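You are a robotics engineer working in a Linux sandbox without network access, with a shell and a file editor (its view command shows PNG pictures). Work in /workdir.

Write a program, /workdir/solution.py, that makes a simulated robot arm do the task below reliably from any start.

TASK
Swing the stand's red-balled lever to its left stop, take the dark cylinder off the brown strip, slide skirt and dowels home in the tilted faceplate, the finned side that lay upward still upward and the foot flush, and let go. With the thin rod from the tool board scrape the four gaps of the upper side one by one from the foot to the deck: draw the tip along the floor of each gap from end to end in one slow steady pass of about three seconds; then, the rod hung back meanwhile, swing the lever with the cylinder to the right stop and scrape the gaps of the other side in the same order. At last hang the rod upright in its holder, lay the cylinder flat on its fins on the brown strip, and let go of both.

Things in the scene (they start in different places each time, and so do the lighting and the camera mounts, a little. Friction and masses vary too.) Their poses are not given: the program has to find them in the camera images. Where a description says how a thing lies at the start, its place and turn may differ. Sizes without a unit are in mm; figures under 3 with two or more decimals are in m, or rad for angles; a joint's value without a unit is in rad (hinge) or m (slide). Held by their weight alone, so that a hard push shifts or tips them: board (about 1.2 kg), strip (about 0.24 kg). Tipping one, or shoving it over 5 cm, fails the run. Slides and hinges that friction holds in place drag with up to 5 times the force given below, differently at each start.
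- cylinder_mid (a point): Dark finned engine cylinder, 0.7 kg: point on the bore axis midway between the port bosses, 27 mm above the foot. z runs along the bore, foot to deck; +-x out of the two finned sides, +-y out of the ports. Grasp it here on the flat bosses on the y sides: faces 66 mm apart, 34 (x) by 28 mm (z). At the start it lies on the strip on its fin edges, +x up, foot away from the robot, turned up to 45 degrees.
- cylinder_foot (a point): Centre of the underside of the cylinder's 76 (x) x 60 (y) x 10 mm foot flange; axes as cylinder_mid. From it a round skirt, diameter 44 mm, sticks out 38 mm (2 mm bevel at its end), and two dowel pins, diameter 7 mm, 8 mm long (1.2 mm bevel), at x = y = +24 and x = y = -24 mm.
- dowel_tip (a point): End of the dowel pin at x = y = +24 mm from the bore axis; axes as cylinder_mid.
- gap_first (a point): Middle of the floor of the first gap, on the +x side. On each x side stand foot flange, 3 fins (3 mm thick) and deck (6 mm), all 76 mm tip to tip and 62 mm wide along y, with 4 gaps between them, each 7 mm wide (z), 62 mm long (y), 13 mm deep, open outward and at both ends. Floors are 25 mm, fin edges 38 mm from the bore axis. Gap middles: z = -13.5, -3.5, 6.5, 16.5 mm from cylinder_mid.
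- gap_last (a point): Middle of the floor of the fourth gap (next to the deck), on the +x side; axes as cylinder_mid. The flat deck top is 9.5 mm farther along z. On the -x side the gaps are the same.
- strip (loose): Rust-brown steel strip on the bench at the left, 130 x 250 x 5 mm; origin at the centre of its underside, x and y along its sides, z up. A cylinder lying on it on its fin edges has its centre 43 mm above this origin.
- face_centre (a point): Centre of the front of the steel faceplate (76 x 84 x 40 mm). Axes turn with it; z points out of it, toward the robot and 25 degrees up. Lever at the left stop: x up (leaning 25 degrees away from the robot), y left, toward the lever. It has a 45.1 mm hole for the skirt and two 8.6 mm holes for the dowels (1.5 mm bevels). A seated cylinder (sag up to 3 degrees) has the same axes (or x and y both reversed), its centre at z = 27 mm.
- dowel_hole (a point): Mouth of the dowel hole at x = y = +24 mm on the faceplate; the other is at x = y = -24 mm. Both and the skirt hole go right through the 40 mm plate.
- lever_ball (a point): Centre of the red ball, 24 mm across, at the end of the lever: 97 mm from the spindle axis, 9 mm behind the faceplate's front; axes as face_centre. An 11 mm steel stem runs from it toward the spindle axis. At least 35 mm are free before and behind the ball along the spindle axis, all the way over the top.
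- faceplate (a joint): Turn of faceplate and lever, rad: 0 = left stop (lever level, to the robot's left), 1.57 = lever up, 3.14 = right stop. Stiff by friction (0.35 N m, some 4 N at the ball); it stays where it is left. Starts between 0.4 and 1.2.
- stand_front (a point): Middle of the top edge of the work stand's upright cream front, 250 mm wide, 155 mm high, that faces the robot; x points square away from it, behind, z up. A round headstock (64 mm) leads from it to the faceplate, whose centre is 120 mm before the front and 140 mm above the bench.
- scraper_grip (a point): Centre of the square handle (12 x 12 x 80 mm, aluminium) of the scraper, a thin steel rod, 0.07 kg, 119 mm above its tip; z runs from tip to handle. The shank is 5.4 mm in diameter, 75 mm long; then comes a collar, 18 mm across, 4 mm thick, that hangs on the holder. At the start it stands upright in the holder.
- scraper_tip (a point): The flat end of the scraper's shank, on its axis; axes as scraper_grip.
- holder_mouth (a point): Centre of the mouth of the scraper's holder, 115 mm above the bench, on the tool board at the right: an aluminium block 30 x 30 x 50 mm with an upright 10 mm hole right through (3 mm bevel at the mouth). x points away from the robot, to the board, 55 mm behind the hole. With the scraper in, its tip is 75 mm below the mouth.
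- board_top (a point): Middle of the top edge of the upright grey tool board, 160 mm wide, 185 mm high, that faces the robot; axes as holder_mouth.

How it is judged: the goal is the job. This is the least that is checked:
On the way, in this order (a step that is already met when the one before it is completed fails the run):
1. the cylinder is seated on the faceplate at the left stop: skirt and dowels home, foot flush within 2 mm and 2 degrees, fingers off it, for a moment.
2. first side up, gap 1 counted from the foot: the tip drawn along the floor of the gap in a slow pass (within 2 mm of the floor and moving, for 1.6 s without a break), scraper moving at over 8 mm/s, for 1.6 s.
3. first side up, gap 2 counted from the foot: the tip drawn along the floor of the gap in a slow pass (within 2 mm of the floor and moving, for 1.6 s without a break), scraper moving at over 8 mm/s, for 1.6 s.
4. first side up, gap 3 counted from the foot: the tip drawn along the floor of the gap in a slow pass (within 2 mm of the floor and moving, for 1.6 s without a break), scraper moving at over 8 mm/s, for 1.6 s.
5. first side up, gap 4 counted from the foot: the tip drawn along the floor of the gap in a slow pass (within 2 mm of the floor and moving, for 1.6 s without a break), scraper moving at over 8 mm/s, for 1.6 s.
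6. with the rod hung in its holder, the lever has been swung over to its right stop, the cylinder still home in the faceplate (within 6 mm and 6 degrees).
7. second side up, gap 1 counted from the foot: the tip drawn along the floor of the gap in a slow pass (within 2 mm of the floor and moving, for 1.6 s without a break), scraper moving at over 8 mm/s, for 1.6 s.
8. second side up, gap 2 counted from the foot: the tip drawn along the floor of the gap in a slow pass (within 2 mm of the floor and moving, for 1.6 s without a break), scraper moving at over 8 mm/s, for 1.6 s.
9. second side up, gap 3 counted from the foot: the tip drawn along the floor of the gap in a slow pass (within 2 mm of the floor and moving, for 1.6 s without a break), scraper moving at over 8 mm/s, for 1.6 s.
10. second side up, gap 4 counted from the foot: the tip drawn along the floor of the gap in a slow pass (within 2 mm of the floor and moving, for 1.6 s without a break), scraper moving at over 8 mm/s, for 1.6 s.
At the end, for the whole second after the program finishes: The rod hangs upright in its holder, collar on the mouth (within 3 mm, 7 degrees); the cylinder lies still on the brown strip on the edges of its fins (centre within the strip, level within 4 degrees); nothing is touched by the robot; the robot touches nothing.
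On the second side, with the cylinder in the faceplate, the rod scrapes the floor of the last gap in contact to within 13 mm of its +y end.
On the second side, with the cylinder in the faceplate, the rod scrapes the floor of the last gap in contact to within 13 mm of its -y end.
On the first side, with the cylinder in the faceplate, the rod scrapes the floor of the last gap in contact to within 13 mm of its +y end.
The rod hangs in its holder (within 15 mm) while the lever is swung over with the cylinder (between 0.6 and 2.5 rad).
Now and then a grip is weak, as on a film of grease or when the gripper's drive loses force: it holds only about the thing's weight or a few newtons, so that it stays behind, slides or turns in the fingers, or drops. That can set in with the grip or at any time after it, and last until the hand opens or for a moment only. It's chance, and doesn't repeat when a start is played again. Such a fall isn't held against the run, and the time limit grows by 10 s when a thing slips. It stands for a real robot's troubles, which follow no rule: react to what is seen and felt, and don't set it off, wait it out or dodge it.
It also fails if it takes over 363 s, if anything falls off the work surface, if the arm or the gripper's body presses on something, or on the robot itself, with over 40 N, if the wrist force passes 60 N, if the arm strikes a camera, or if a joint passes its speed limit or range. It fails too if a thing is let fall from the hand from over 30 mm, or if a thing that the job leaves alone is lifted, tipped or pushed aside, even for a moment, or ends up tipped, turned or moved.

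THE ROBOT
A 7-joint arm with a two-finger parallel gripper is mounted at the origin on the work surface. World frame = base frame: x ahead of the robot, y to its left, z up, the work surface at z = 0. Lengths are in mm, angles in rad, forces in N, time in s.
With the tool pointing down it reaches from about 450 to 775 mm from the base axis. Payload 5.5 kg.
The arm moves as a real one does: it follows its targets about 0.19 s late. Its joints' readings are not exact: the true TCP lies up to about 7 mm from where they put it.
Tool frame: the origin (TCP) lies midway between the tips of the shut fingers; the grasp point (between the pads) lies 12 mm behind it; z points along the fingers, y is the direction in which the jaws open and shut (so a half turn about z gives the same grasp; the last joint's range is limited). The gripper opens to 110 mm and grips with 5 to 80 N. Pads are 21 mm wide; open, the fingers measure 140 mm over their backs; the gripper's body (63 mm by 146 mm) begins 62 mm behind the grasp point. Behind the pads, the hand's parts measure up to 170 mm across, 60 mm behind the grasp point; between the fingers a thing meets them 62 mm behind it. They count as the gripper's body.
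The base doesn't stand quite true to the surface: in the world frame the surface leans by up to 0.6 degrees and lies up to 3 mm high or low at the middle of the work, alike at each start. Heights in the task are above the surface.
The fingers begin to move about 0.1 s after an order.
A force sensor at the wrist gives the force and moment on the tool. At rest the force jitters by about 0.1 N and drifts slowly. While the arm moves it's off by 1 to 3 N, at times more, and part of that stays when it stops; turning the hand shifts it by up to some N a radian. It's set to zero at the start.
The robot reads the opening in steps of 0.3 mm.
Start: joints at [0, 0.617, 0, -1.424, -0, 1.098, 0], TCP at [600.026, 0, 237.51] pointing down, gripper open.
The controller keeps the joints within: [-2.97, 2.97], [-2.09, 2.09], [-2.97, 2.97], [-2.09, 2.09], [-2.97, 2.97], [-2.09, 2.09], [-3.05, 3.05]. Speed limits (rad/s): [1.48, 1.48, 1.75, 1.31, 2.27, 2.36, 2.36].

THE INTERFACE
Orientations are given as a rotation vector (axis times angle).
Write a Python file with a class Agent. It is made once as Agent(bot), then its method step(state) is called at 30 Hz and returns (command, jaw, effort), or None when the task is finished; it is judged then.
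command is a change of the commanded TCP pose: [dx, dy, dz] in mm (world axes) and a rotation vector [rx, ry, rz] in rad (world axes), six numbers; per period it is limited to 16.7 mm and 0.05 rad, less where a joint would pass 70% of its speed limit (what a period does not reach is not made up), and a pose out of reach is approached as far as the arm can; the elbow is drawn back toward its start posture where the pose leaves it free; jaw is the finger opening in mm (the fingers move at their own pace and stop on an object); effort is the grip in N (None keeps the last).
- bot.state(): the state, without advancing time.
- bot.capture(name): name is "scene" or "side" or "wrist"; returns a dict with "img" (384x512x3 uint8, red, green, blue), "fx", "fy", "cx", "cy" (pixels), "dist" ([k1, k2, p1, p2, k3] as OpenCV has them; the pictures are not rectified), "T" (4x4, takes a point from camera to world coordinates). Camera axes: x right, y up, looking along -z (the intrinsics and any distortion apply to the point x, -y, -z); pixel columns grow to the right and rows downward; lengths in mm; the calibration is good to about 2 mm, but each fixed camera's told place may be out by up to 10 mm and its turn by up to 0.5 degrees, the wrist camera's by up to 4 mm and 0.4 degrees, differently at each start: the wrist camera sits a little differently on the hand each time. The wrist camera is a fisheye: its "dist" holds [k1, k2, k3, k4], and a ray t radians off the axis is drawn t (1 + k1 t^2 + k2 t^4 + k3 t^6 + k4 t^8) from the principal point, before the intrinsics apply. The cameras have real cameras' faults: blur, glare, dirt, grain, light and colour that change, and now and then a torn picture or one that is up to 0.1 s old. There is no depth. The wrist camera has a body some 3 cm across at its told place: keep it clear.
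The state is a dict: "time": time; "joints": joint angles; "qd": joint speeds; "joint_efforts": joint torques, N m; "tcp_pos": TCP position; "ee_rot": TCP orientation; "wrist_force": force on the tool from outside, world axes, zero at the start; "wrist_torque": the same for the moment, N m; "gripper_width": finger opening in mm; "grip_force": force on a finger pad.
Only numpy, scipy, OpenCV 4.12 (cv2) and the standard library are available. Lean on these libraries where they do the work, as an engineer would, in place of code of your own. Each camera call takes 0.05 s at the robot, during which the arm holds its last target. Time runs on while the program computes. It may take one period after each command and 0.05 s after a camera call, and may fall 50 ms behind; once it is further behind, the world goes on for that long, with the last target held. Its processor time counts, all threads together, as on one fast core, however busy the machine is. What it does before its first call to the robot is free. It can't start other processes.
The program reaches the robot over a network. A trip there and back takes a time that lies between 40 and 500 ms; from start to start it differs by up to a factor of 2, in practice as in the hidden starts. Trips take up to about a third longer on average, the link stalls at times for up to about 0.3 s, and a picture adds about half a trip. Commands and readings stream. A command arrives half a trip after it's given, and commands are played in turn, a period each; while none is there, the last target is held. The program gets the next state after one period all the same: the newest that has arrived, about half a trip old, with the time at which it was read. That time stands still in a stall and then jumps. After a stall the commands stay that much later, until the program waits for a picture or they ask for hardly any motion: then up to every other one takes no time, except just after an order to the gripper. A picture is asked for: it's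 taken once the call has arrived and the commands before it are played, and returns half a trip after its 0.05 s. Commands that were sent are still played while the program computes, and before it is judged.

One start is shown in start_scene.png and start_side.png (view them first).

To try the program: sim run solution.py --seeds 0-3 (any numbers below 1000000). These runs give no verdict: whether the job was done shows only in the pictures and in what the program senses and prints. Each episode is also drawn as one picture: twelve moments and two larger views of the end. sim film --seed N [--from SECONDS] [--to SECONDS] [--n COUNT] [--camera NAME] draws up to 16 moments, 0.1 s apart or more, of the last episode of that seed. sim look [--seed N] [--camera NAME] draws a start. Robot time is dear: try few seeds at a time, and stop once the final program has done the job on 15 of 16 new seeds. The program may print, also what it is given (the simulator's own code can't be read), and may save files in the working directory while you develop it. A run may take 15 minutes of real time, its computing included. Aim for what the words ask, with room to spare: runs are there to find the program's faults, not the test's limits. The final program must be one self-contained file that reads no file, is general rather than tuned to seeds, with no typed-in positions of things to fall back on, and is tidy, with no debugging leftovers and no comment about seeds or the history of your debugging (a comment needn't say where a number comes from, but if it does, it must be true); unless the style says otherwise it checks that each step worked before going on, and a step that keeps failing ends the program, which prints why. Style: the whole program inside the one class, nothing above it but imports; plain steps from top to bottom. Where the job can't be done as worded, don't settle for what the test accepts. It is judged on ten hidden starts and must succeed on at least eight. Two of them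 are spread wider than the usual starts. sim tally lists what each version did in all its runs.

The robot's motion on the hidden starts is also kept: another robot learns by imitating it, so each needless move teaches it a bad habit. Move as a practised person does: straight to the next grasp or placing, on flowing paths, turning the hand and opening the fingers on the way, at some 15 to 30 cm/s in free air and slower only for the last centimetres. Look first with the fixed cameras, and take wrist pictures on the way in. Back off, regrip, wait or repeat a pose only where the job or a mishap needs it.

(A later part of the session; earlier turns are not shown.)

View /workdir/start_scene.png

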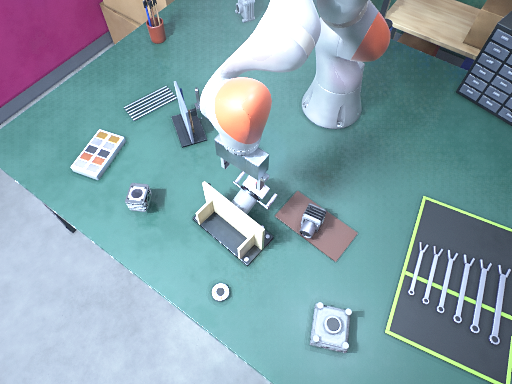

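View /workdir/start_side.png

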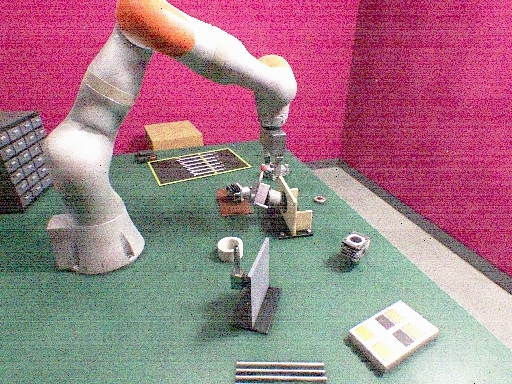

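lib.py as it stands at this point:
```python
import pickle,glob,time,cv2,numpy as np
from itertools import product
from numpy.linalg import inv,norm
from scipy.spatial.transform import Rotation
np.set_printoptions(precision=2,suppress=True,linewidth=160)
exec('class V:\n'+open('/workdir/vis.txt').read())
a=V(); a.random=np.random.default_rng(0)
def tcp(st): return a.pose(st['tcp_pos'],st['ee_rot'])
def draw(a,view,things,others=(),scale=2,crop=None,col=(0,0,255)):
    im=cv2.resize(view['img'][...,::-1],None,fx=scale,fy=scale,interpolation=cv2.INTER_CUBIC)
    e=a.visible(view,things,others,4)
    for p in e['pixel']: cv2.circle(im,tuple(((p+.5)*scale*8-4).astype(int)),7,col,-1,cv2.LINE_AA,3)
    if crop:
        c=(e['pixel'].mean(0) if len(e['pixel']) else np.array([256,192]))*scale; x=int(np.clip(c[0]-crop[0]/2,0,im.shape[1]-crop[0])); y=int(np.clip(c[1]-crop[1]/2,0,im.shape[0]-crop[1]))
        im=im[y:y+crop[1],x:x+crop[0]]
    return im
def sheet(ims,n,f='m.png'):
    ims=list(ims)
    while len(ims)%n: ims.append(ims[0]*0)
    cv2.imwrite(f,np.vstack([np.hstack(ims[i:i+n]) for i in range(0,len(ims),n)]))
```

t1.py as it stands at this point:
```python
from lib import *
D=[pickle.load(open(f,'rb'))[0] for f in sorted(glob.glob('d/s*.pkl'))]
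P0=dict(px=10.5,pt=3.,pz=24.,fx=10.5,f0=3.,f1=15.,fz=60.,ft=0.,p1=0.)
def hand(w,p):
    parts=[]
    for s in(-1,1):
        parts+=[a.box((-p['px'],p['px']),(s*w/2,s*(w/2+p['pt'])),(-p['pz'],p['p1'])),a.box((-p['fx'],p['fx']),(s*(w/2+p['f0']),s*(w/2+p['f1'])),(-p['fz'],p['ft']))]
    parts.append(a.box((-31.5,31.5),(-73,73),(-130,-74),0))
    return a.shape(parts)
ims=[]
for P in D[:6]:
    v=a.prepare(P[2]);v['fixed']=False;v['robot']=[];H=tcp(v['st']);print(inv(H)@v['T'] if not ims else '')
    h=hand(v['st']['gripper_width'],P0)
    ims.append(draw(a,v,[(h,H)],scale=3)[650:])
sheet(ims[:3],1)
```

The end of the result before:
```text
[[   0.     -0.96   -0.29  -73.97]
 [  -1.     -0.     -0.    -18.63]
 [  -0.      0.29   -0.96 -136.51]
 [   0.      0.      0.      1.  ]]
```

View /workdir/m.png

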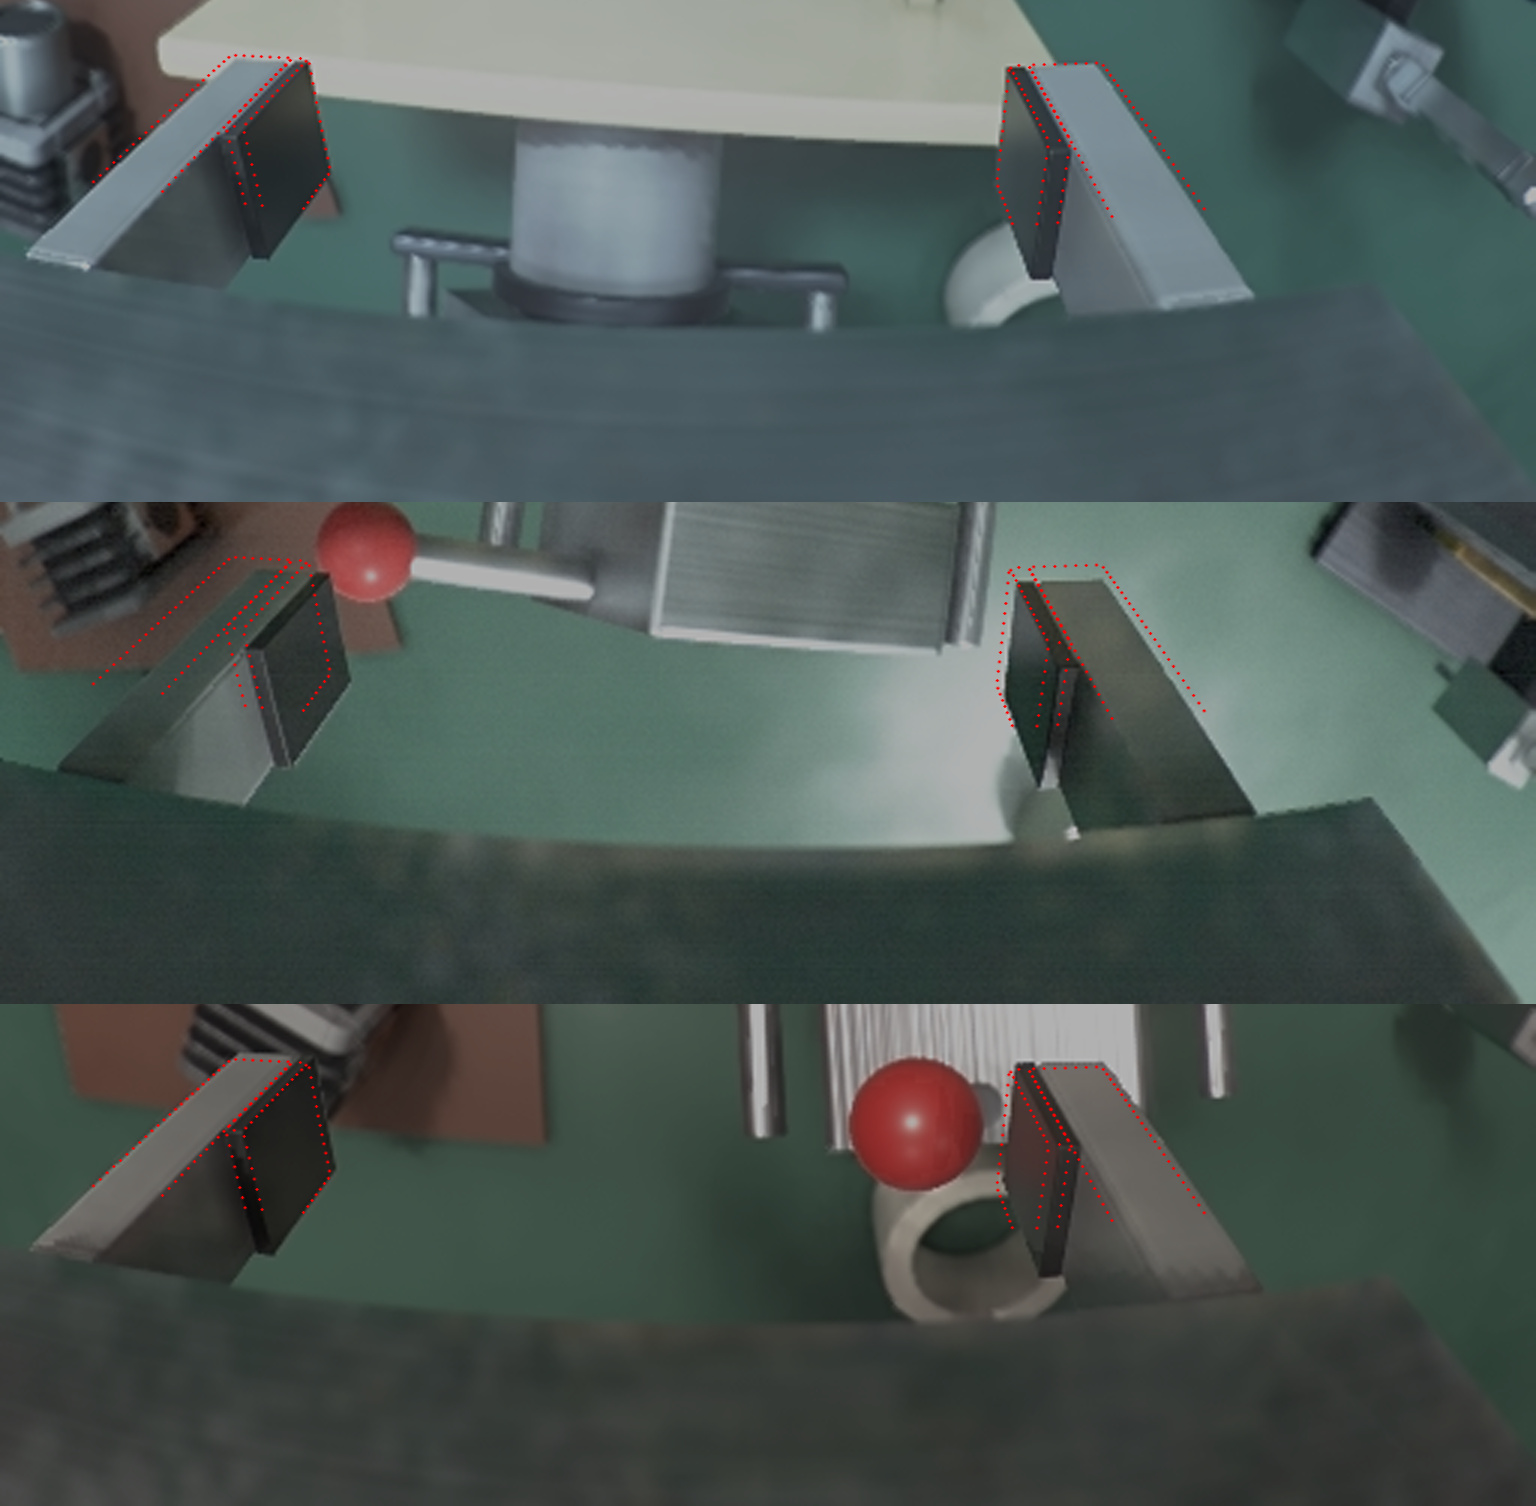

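```bash
cd /workdir; cat >> lib.py <<'E'
from scipy.spatial import cKDTree
def bundle(a,groups,build,P,free,sig,iters=5,reach=8,verbose=True):
    """groups: dict(views, place(shapes,q), sigma, q). build(P)->shapes"""
    P=dict(P);P0=dict(P);m=len(free)
    for it in range(iters):
        S=build(P);SS=[build({**P,k:P[k]+.05}) for k in free]
        HH=np.eye(m)/sig**2;bb=np.array([P0[k]-P[k] for k in free])/sig**2;sc=[]
        for g in groups:
            g['q'],s,g['sd']=a.fit(g['views'],lambda q:g['place'](S,q),g['sigma'],reach=reach if it<2 else 4,start=g.get('q'));sc.append(s);g['score']=s
            n=len(g['sigma']);rows=[]
            for v in g['views']:
                th=g['place'](S,g['q']);e=a.visible(v,th,(),6)
                if len(e['index'])<5:continue
                st,off=a.edge_profiles(v,e,6);wd=[3,2.5,2,1.5,1.2][min(it,4)];mt=st/(1+(off/wd)**2)**2;b=mt.argmax(1);l=np.arange(len(b))
                J=[]
                for s2 in SS:
                    e2=a.visible(v,g['place'](s2,g['q']),(),6);f=lambda e:np.column_stack([e['point'],e['tangent']*5,e['index']*100])
                    d,i=cKDTree(f(e2)).query(f(e));J.append(((e2['pixel'][i]-e['pixel'])*e['normal']).sum(1)/.05*(d<.2))
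                for k in np.eye(n):
                    M=np.array([T for _,T in g['place'](S,g['q']+.01*k*g['sigma'])])[e['index'],:3]
                    J.append(((a.project(v,(M[...,:3]@e['point'][:,:,None])[...,0]+M[...,3])-e['pixel'])*e['normal']).sum(1)/.01)
                rows.append((np.array(J).T,.3*mt[l,b]*e['weight'],off[l,b]))
            if not rows:continue
            J,w,r=(np.concatenate(c) for c in zip(*rows));H=J.T@(J*w[:,None]);b=J.T@(w*r);H[m:,m:]+=np.eye(n);b[m:]-=g['q']/g['sigma']
            K=H[:m,m:]@inv(H[m:,m:]);HH+=H[:m,:m]-K@H[m:,:m];bb+=b[:m]-K@b[m:]
        d=np.linalg.solve(HH,bb)
        for k,x in zip(free,d):P[k]+=x*1.3
        if verbose:print(it,'score',np.mean(sc).round(3),np.min(sc).round(2))
    sd=np.sqrt(np.diag(inv(HH)));print(', '.join(f'{k}={P[k]:.2f}({s:.2f})' for k,s in zip(free,sd)))
    return P
E
cat > t1.py <<'E'
from lib import *
D=[pickle.load(open(f,'rb'))[0] for f in sorted(glob.glob('d/s*.pkl'))]
P0=dict(px=10.5,pt=3.,pz=26.,fx=10.5,f0=3.,f1=15.,fz=55.,ft=0.,p1=0.,dw=0.,bx=31.5,by=73.)
def hand(p,w=110):
    parts=[];w=w+p['dw']
    for s in(-1,1):
        parts+=[a.box((-p['px'],p['px']),(s*w/2,s*(w/2+p['pt'])),(-p['pz'],p['p1'])),a.box((-p['fx'],p['fx']),(s*(w/2+p['f0']),s*(w/2+p['f1'])),(-p['fz'],p['ft']))]
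    return a.shape(parts)
body=a.shape([a.box((-26,26),(-73,73),(-130,-80),0)])
G=[]
for P in D:
    v=a.prepare(P[2]);v['fixed']=False;H=tcp(v['st']);v['robot']=[(body,H)];C=v['T']
    G.append(dict(views=[v],sigma=np.array([2.3]*3+[.004]*3),H=H,place=lambda S,q,C=C,H=H:[(S,C@inv(a.pose(q[:3],q[3:]))@inv(C)@H)]))
P=bundle(a,G,hand,P0,['px','pt','pz','fx','f0','f1','ft','p1','dw'],2,7,reach=14)
for g in G:print(g['q']*[1,1,1,57,57,57],round(g['score'],2),g['sd']*[1,1,1,57,57,57])
print(np.mean([g['q'] for g in G],0))
sheet([draw(a,g['views'][0],g['place'](hand(P),g['q']),scale=3)[650:] for g in G[:3]],1)
E
time python3 t1.py
```

View /workdir/m.png

```text
0 score 0.711 0.6
1 score 0.75 0.64
2 score 0.751 0.64
3 score 0.75 0.64
4 score 0.75 0.64
5 score 0.75 0.64
6 score 0.75 0.64
px=10.27(0.07), pt=3.04(0.06), pz=25.83(0.26), fx=10.20(0.08), f0=3.24(0.07), f1=14.68(0.10), ft=0.74(0.36), p1=0.29(0.35), dw=-0.07(0.44)
[ 0.19  0.09 -0.51  0.07  0.01 -0.04] 0.78 [0.59 0.5  0.38 0.2  0.2  0.14]
[-1.72  2.37  2.87  0.07  0.12  0.08] 0.82 [0.6  0.52 0.41 0.2  0.2  0.15]
[-0.92 -1.12 -0.91  0.01  0.04  0.07] 0.78 [0.58 0.49 0.37 0.2  0.2  0.14]
[ 2.28 -0.43 -2.31  0.08 -0.11  0.03] 0.79 [0.58 0.49 0.38 0.21 0.2  0.15]
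[-2.12  0.71 -2.4   0.04  0.02 -0.04] 0.64 [0.6  0.49 0.43 0.21 0.2  0.15]
[ 1.57  1.55  2.46  0.04 -0.03 -0.08] 0.81 [0.6  0.51 0.39 0.2  0.2  0.14]
[-1.29  1.23 -2.5   0.09  0.04  0.11] 0.83 [0.58 0.47 0.37 0.2  0.2  0.14]
[-2.37  0.27 -0.73  0.    0.09  0.05] 0.68 [0.6  0.5  0.43 0.21 0.2  0.15]
[-0.74 -0.85 -2.33  0.04 -0.02  0.04] 0.67 [0.59 0.51 0.41 0.21 0.21 0.15]
[ 1.24  1.53  0.32  0.03 -0.11 -0.1 ] 0.8 [0.59 0.5  0.41 0.2  0.2  0.14]
[-1.8  -3.05  0.97 -0.06  0.06  0.12] 0.67 [0.59 0.5  0.39 0.2  0.2  0.14]
[-1.26  0.9   1.98  0.02  0.05 -0.04] 0.8 [0.59 0.5  0.38 0.2  0.2  0.14]
[-0.1   2.9   0.03  0.07  0.02  0.14] 0.76 [0.6  0.49 0.4  0.2  0.2  0.15]
[-1.15  0.05 -1.09  0.04  0.   -0.01] 0.76 [0.59 0.5  0.39 0.21 0.2  0.14]
[-1.32  2.47 -1.5   0.09  0.07  0.1 ] 0.69 [0.61 0.5  0.45 0.21 0.2  0.15]
[ 1.86 -3.12  0.79 -0.07 -0.09 -0.06] 0.74 [0.59 0.51 0.37 0.21 0.2  0.15]
[-0.15 -1.61 -2.96 -0.01  0.06  0.19] 0.77 [0.57 0.48 0.39 0.2  0.2  0.14]
[-1.09 -1.32  2.58 -0.04  0.02  0.  ] 0.76 [0.6  0.47 0.4  0.2  0.2  0.15]
[-1.85  1.51 -0.02  0.05  0.02  0.  ] 0.79 [0.6  0.5  0.4  0.2  0.2  0.15]
[-0.93 -0.06 -1.47  0.05  0.02 -0.02] 0.78 [0.59 0.48 0.37 0.2  0.2  0.14]
[-2.7   0.48 -1.21  0.01  0.09  0.06] 0.81 [0.59 0.49 0.37 0.2  0.2  0.15]
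[-0.14  2.28 -0.91  0.08  0.04  0.11] 0.73 [0.59 0.5  0.41 0.2  0.2  0.15]
[1.19 0.85 0.67 0.01 0.02 0.16] 0.68 [0.6  0.52 0.44 0.21 0.2  0.15]
[ 0.5   0.91 -0.06  0.05  0.05  0.2 ] 0.76 [0.59 0.51 0.41 0.2  0.2  0.15]
[-1.97  2.23 -0.6   0.07  0.02 -0.17] 0.73 [0.6  0.5  0.4  0.21 0.2  0.16]
[-1.32  2.68  1.85  0.02  0.08  0.02] 0.71 [0.61 0.54 0.4  0.21 0.2  0.16]
[ 1.63  1.58  0.25  0.04 -0.05 -0.  ] 0.75 [0.6  0.51 0.43 0.2  0.2  0.15]
[-0.54  0.56 -0.25  0.    0.    0.  ]

real	0m3.299s
user	0m5.802s
sys	0m0.131s
```

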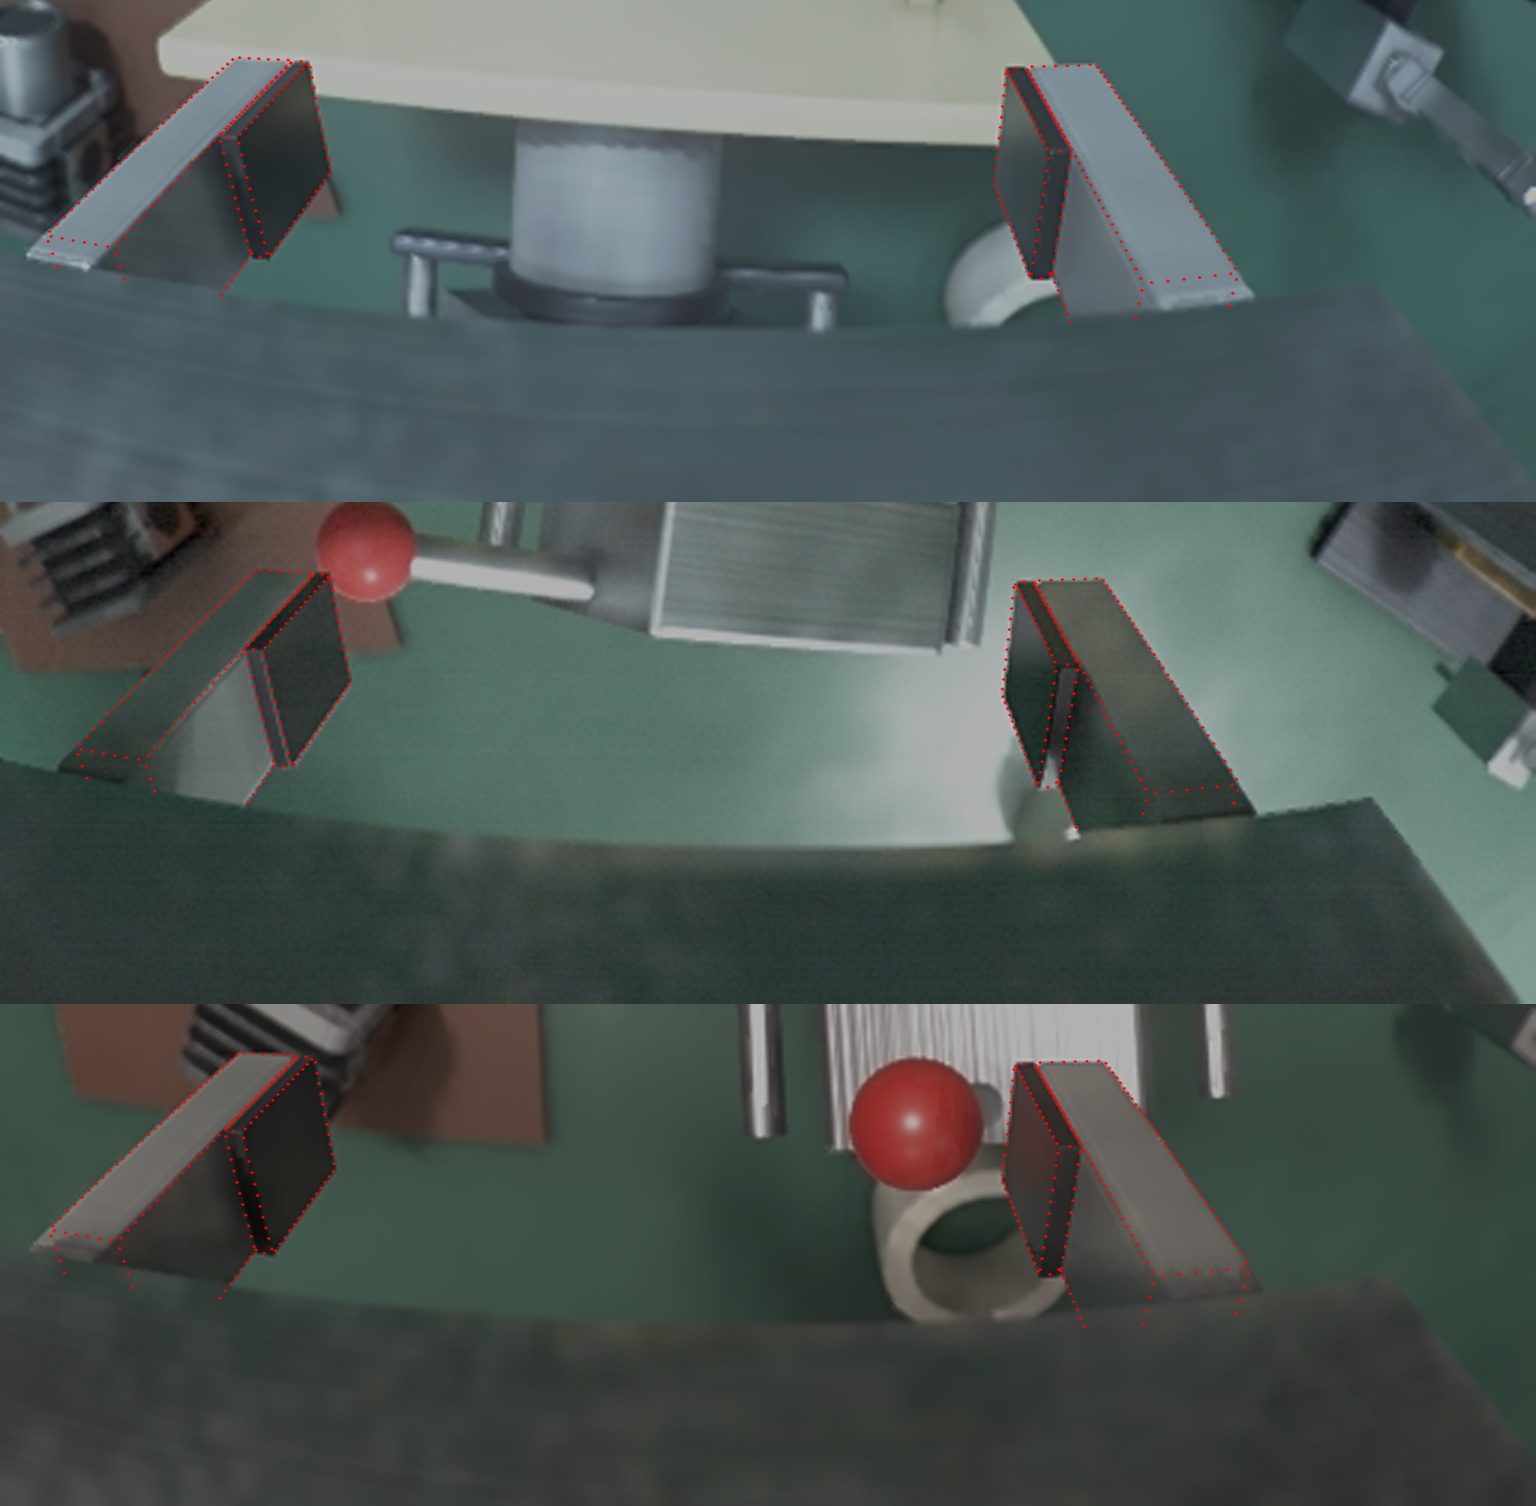

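```bash
cd /workdir; cat > mod.py <<'E'
from lib import *
FACE=a.axes((-120,0,140),(0,1,0),(-np.cos(np.radians(25)),0,np.sin(np.radians(25))))
def fingers(w):
    return a.shape([b for s in(-1,1) for b in(a.box((-10.3,10.3),(s*w/2,s*(w/2+3)),(-26,0)),a.box((-10.2,10.2),(s*(w/2+3.2),s*(w/2+14.7)),(-60,.4)))]+[a.box((-31.5,31.5),(-74,74),(-130,-84),0)])
PS=dict(b0=-52,b1=74,by=125,bz=10,ft=10,fy=125,fz=155,r0=80,r1=90,rx=74,rz=90,bx=-38,bty=110,br=8,bh=15,hr=32,c0=-53,c1=-43,cr=38,px=-11,py=68,pr=5,pz=0,kx0=-16,kx1=-6,ky=75,kz0=-53,kz1=-46,
   fx=38,fw=42,fd=-40,f0=0,hole=23.5,ball=12,br_=97,bz_=-9,stem=5.5)
def stand(p):
    parts=[a.box((p['b0'],p['b1']),(-p['by'],p['by']),(0,p['bz'])),a.box((0,p['ft']),(-p['fy'],p['fy']),(p['bz'],p['fz'])),
      a.post((0,0,-150),(0,0,p['c0']),p['hr'],rims=(),frame=FACE),a.post((0,0,p['c0']),(0,0,p['c1']),p['cr'],frame=FACE),
      a.box((p['kx0'],p['kx1']),(-p['ky'],p['ky']),(p['kz0'],p['kz1']),frame=FACE)]
    for s in(-1,1):
        parts+=[a.box((p['ft'],p['rx']),(s*p['r0'],s*p['r1']),(p['bz'],p['rz'])),a.post((p['bx'],s*p['bty'],p['bz']),(p['bx'],s*p['bty'],p['bh']),p['br'],rims=(1,)),
          a.post((p['px'],s*p['py'],p['kz1']),(p['px'],s*p['py'],p['pz']),p['pr'],rims=(1,),frame=FACE)]
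    rotor=[a.box((-p['fx'],p['fx']),(-p['fw'],p['fw']),(p['fd'],p['f0'])),a.post((0,0,-1),(0,0,0),p['hole'],rims=(1,)),a.post((0,42,p['bz_']),(0,90,p['bz_']),p['stem'],rims=()),a.sphere((0,p['br_'],p['bz_']),p['ball'],2)]
    return a.shape(parts),a.shape(rotor)
PB=dict(x0=55,x1=63,y=80,z=185,b0=10,b1=100,by=80,bz=8,h=15,hz=65,ay=7,az0=75,az1=100,hw=6,top=199,mz=115)
def board(p):
    return a.shape([a.box((p['x0'],p['x1']),(-p['y'],p['y']),(p['bz'],p['z'])),a.box((p['b0'],p['b1']),(-p['by'],p['by']),(0,p['bz'])),
      a.box((-p['h'],p['h']),(-p['h'],p['h']),(p['hz'],p['mz']),1.5),a.box((15,p['x0']),(-p['ay'],p['ay']),(p['az0'],p['az1']))])
def rod(p=PB):
    return a.shape([a.box((-p['hw'],p['hw']),(-p['hw'],p['hw']),(79,p['top']-40)),a.post((0,0,75),(0,0,79),9),a.post((0,0,0),(0,0,75),2.7,rims=(-1,))])
PC=dict(x=38,y=31,fy=30,c=5,t=1.5,f0=-27,f1=-17,d0=20,d1=26,sk=22,se=-64,cy=25,bore=19)
def cyl(p):
    X=(-p['x'],p['x']);Y=(-p['y'],p['y'])
    parts=[a.box(X,(-p['fy'],p['fy']),(p['f0'],p['f1']),corner=p['c']),a.box(X,Y,(p['d0'],p['d1']),corner=p['c'])]+[a.box(X,Y,(z-p['t'],z+p['t']),corner=p['c']) for z in(-8.5,1.5,11.5)]
    parts+=[a.box((-25,25),(-p['cy'],p['cy']),(-17,20),0),a.box((-17,17),(-33,33),(-14,14),.5),a.post((0,0,p['se']),(0,0,-27),p['sk'],rims=(-1,))]
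    parts+=[a.post((s*24,s*24,-35),(s*24,s*24,-27),3.5,.5,rims=(-1,)) for s in(-1,1)]
    return a.shape(parts)
STRIP=a.shape([a.box((-65,65),(-125,125),(0,4))])
LIE=a.axes((0,0,43),(0,1,0),(-1,0,0))
def load(P):
    fix=np.eye(4);out=[]
    for c in P:
        v=a.prepare(c);v['fixed']=c['name']!='wrist';H=tcp(v['st']);v['robot']=[]
        if not v['fixed']:
            H=v['T']@inv(MOUNT);F=fingers(v['st']['gripper_width'])
            if not any(not o['fixed'] for o in out):
                q,s,_=a.fit([v],lambda q:[(F,v['T']@inv(a.pose(q[:3],q[3:]))@inv(MOUNT))],[2.3]*3+[.004]*3,reach=14);fix=a.pose(q[:3],q[3:])
            v['T']=v['T']@fix;v['robot']=[(F,H)]
        out.append(v)
    return out
_c=pickle.load(open(sorted(glob.glob('/workdir/d/snap*.pkl'))[0],'rb'))[0][2];MOUNT=inv(tcp(_c['st']))@_c['T']
def Rz(t):return a.pose(r=(0,0,t))
E
cat > t2.py <<'E'
from mod import *
cv2.setNumThreads(1)
D=[load(pickle.load(open(f,'rb'))[0]) for f in sorted(glob.glob('d/s*.pkl'))]
S,Ro=stand(PS);B=board(PB);C=cyl(PC)
ims=[];out=[]
for V in D:
    t=time.process_time();sc,si,wr=V[:3]
    c=a.scan([sc,wr],S,[Rz(t) for t in np.radians(np.arange(-30,31,5))],a.grid((520,820),(-180,220),12),12,3);t1=time.process_time()
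    r=[]
    for T in c:
        q,s,_=a.fit([wr],lambda q:[(S,a.nudged(T,q))],[8,8,3,.008,.008,.05],reach=16);r.append((s,a.nudged(T,q)))
    s,T=max(r,key=lambda x:x[0]);t2=time.process_time()
    c=a.scan([sc],STRIP,[Rz(t) for t in np.radians(np.arange(-40,41,5))],a.grid((330,760),(100,520),12),12,3);r2=[]
    for U in c:
        q,s,_=a.fit([sc],lambda q:[(STRIP,U@a.pose((q[0],q[1],0),(0,0,q[2])))],[8,8,.05],reach=6);r2.append((s,U@a.pose((q[0],q[1],0),(0,0,q[2]))))
    s,U=max(r2,key=lambda x:x[0])
    c=a.scan([sc,si],C,[Rz(t)@LIE for t in np.radians(np.arange(-70,71,10))],a.apply(U,a.grid((-50,50),(-110,110),5)),6,3);r3=[]
    for W in c:
        f=lambda q:a.pose(q[:3])@W@a.pose(r=(q[3],0,0))
        q,s,_=a.fit([sc],lambda q:[(C,f(q))],[5,5,1,.1],reach=4);r3.append((s,f(q)))
    W=r3[0][1]
    c=a.scan([sc,si,wr],B,[Rz(t) for t in np.radians(np.arange(-70,11,6))],a.grid((330,720),(-480,-80),12),12,3);r4=[]
    for X in c:
        q,s,_=a.fit([sc,si,wr],lambda q:[(B,a.nudged(X,q))],[8,8,3,.008,.008,.05],reach=12);r4.append((s,a.nudged(X,q)))
    X=max(r4,key=lambda x:x[0])[1]
    print(*[f'{M[:3,3].round()} {np.degrees(np.arctan2(-M[0,1],M[1,1])):.0f} {np.array([x[0] for x in rr])}' for M,rr in((T,r),(U,r2),(W,r3),(X,r4))],np.array([t1-t,t2-t1,time.process_time()-t2]))
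    th=[(S,T),(STRIP,U),(C,W),(B,X)];out.append((T,U,W,X))
    ims.append(np.hstack([draw(a,sc,th,scale=2)[180:620,250:850],cv2.resize(draw(a,wr,th),(586,440))]))
sheet(ims[:3]+ims[-3:],2);pickle.dump(out,open('d/init.pk','wb'))
E
OMP_NUM_THREADS=1 python3 t2.py
```

View /workdir/m.png

```text
[559.  20.   3.] -4 [0.6  0.29 0.4 ] [469. 316.   0.] 5 [0.95 0.68 0.65] [467. 325.  43.] -10 [0.72 0.31 0.15] [ 534. -225.   -2.] -22 [0.66 0.49 0.4 ] [0.17 0.04 0.45]
[668. -20.   0.] -8 [0.43 0.33 0.42] [502. 268.   0.] 8 [0.87 0.5  0.53] [528. 253.  43.] 19 [0.75 0.62 0.51] [ 460. -328.   -1.] -31 [0.68 0.67 0.37] [0.17 0.04 0.45]
[670. -76.   1.] 4 [0.61 0.41 0.44] [537. 197.   0.] -3 [0.93 0.58 0.53] [581.  93.  43.] 70 [0.28 0.56 0.34] [ 556. -296.    2.] -32 [0.52 0.46 0.33] [0.16 0.04 0.45]
[700. 144.  -2.] -8 [0.52 0.32 0.31] [714. 143.   0.] -8 [0.84 0.82 0.72] [731.  51.  43.] 71 [0.5  0.45 0.45] [ 506. -219.   -1.] -37 [0.64 0.52 0.39] [0.16 0.04 0.45]
[674.  12.   1.] -2 [0.38 0.27 0.29] [451. 259.   0.] 4 [0.71 0.53 0.44] [412. 229.  43.] -30 [0.56 0.1  0.53] [ 473. -130.    1.] -44 [0.47 0.4  0.29] [0.15 0.04 0.46]
[686.  62.  -2.] -6 [0.54 0.35 0.38] [413. 294.   0.] -1 [0.79 0.57 0.53] [371. 399.  43.] 69 [0.31 0.36 0.33] [ 526. -243.    0.] -42 [0.57 0.52 0.53] [0.17 0.04 0.47]
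[692.  31.  -4.] -6 [0.47 0.35 0.26] [406. 241.   0.] 4 [0.91 0.64 0.62] [405. 337.  43.] 69 [0.15 0.21 0.6 ] [ 425. -179.   -1.] -33 [0.55 0.39 0.28] [0.17 0.04 0.51]
[611.  34.  -4.] 6 [0.53 0.35 0.36] [580. 350.   0.] -8 [0.8  0.55 0.51] [542. 401.  43.] 70 [0.19 0.19 0.21] [ 478. -181.   -0.] -38 [0.56 0.49 0.38] [0.19 0.04 0.5 ]
[575. -14.   4.] -5 [0.54 0.47 0.4 ] [526. 261.   0.] 6 [0.81 0.54 0.52] [493. 368.  43.] 70 [0.16 0.56 0.42] [ 407. -247.   -3.] -39 [0.54 0.37 0.41] [0.17 0.04 0.49]
[653.  64.   2.] -2 [0.54 0.42 0.23] [421. 268.   0.] -7 [0.84 0.53 0.54] [442. 362.  43.] 71 [0.1  0.09 0.08] [ 437. -357.   -1.] -33 [0.62 0.4  0.42] [0.19 0.05 0.49]
[711. -10.  -2.] -3 [0.56 0.34 0.29] [453. 304.   0.] -8 [0.27 0.3  0.53] [408. 340.  43.] 70 [0.04 0.28 0.29] [ 505. -177.   -2.] -37 [0.55 0.4  0.41] [0.17 0.04 0.47]
[620. -54.   1.] 4 [0.56 0.37 0.35] [521. 326.   0.] -8 [0.94 0.58 0.49] [566. 285.  43.] 71 [0.38 0.34 0.42] [ 427. -278.   -4.] -34 [0.62 0.43 0.45] [0.16 0.04 0.48]
[560. -32.   3.] 5 [0.51 0.4  0.39] [449. 280.   0.] 1 [0.82 0.51 0.56] [421. 265.  43.] 32 [0.73 0.53 0.51] [ 469. -345.   -5.] -33 [0.61 0.53 0.5 ] [0.18 0.04 0.46]
[645. -49.  -2.] 1 [0.54 0.4  0.4 ] [497. 204.   0.] 3 [0.86 0.57 0.57] [507. 172.  43.] -10 [0.7  0.39 0.25] [ 428. -222.   -3.] -27 [0.68 0.43 0.56] [0.16 0.04 0.45]
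[669.  96.   1.] -7 [0.51 0.32 0.33] [486. 313.   0.] -0 [0.8  0.79 0.58] [448. 283.  43.] 29 [0.64 0.53 0.17] [ 470. -356.   -0.] -30 [0.63 0.49 0.42] [0.17 0.04 0.44]
[568. -48.   4.] 1 [0.55 0.47 0.48] [519. 267.   0.] 5 [0.93 0.63 0.59] [515. 308.  43.] 72 [0.42 0.46 0.57] [ 499. -323.   -3.] -44 [0.62 0.56 0.5 ] [0.16 0.04 0.44]
[692.  10.  -5.] -2 [0.52 0.34 0.3 ] [473. 236.   0.] 5 [0.87 0.63 0.54] [466. 141.  43.] 71 [0.24 0.32 0.15] [ 423. -308.   -3.] -32 [0.5  0.5  0.34] [0.16 0.04 0.46]
[640. -33.   1.] -7 [0.55 0.35 0.34] [374. 342.   0.] 6 [0.83 0.73 0.68] [411. 265.  43.] 1 [0.63 0.64 0.58] [ 488. -340.   -4.] -23 [0.57 0.37 0.37] [0.16 0.04 0.44]
[712.  59.  -3.] 7 [0.45 0.28 0.29] [644. 124.   0.] 8 [0.41 0.41 0.37] [677. 209.  43.] -20 [0.12 0.28 0.11] [ 465. -307.   -6.] -40 [0.53 0.49 0.31] [0.16 0.04 0.46]
[666. -29.   3.] 2 [0.57 0.43 0.41] [529. 295.   0.] 5 [0.91 0.61 0.52] [503. 183.  43.] 71 [0.22 0.45 0.22] [ 534. -254.   -5.] -39 [0.71 0.53 0.44] [0.17 0.04 0.47]
[603. -53.   4.] -4 [0.6  0.49 0.5 ] [488. 225.   0.] 7 [0.88 0.56 0.52] [492. 134.  43.] 72 [0.31 0.67 0.44] [ 548. -268.   -4.] -33 [0.63 0.46 0.56] [0.16 0.04 0.46]
[678.  98.   2.] -2 [0.44 0.34 0.3 ] [469. 250.   0.] -8 [0.77 0.8  0.52] [470. 234.  43.] -30 [0.52 0.15 0.13] [ 641. -163.   -0.] -30 [0.64 0.41 0.4 ] [0.16 0.04 0.47]
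[665.  44.   2.] -8 [0.49 0.33 0.32] [494. 352.   0.] -3 [0.85 0.58 0.62] [489. 392.  43.] -8 [0.6  0.27 0.22] [ 529. -375.   -3.] -35 [0.68 0.46 0.65] [0.16 0.04 0.46]
[588.  48.   3.] 6 [0.54 0.47 0.46] [383. 279.   0.] -7 [0.9  0.46 0.55] [382. 278.  43.] -28 [0.64 0.31 0.38] [ 474. -255.   -2.] -40 [0.64 0.53 0.52] [0.17 0.04 0.48]
[591.  37.   2.] -8 [0.51 0.44 0.37] [415. 331.   0.] 1 [0.61 0.34 0.42] [415. 359.  43.] 70 [0.28 0.14 0.5 ] [ 463. -176.    1.] -26 [0.54 0.26 0.33] [0.17 0.04 0.46]
[594.  20.   2.] -7 [0.53 0.41 0.44] [375. 257.   0.] -3 [0.9  0.58 0.55] [329. 340.  43.] 70 [0.23 0.27 0.6 ] [ 567. -206.    1.] -23 [0.64 0.47 0.36] [0.16 0.04 0.45]
[617. -44.  -0.] 9 [0.53 0.41 0.37] [578. 348.   0.] 1 [0.88 0.54 0.61] [594. 350.  43.] 69 [0.43 0.32 0.5 ] [ 533. -341.   -8.] -42 [0.59 0.48 0.37] [0.16 0.04 0.45]
```

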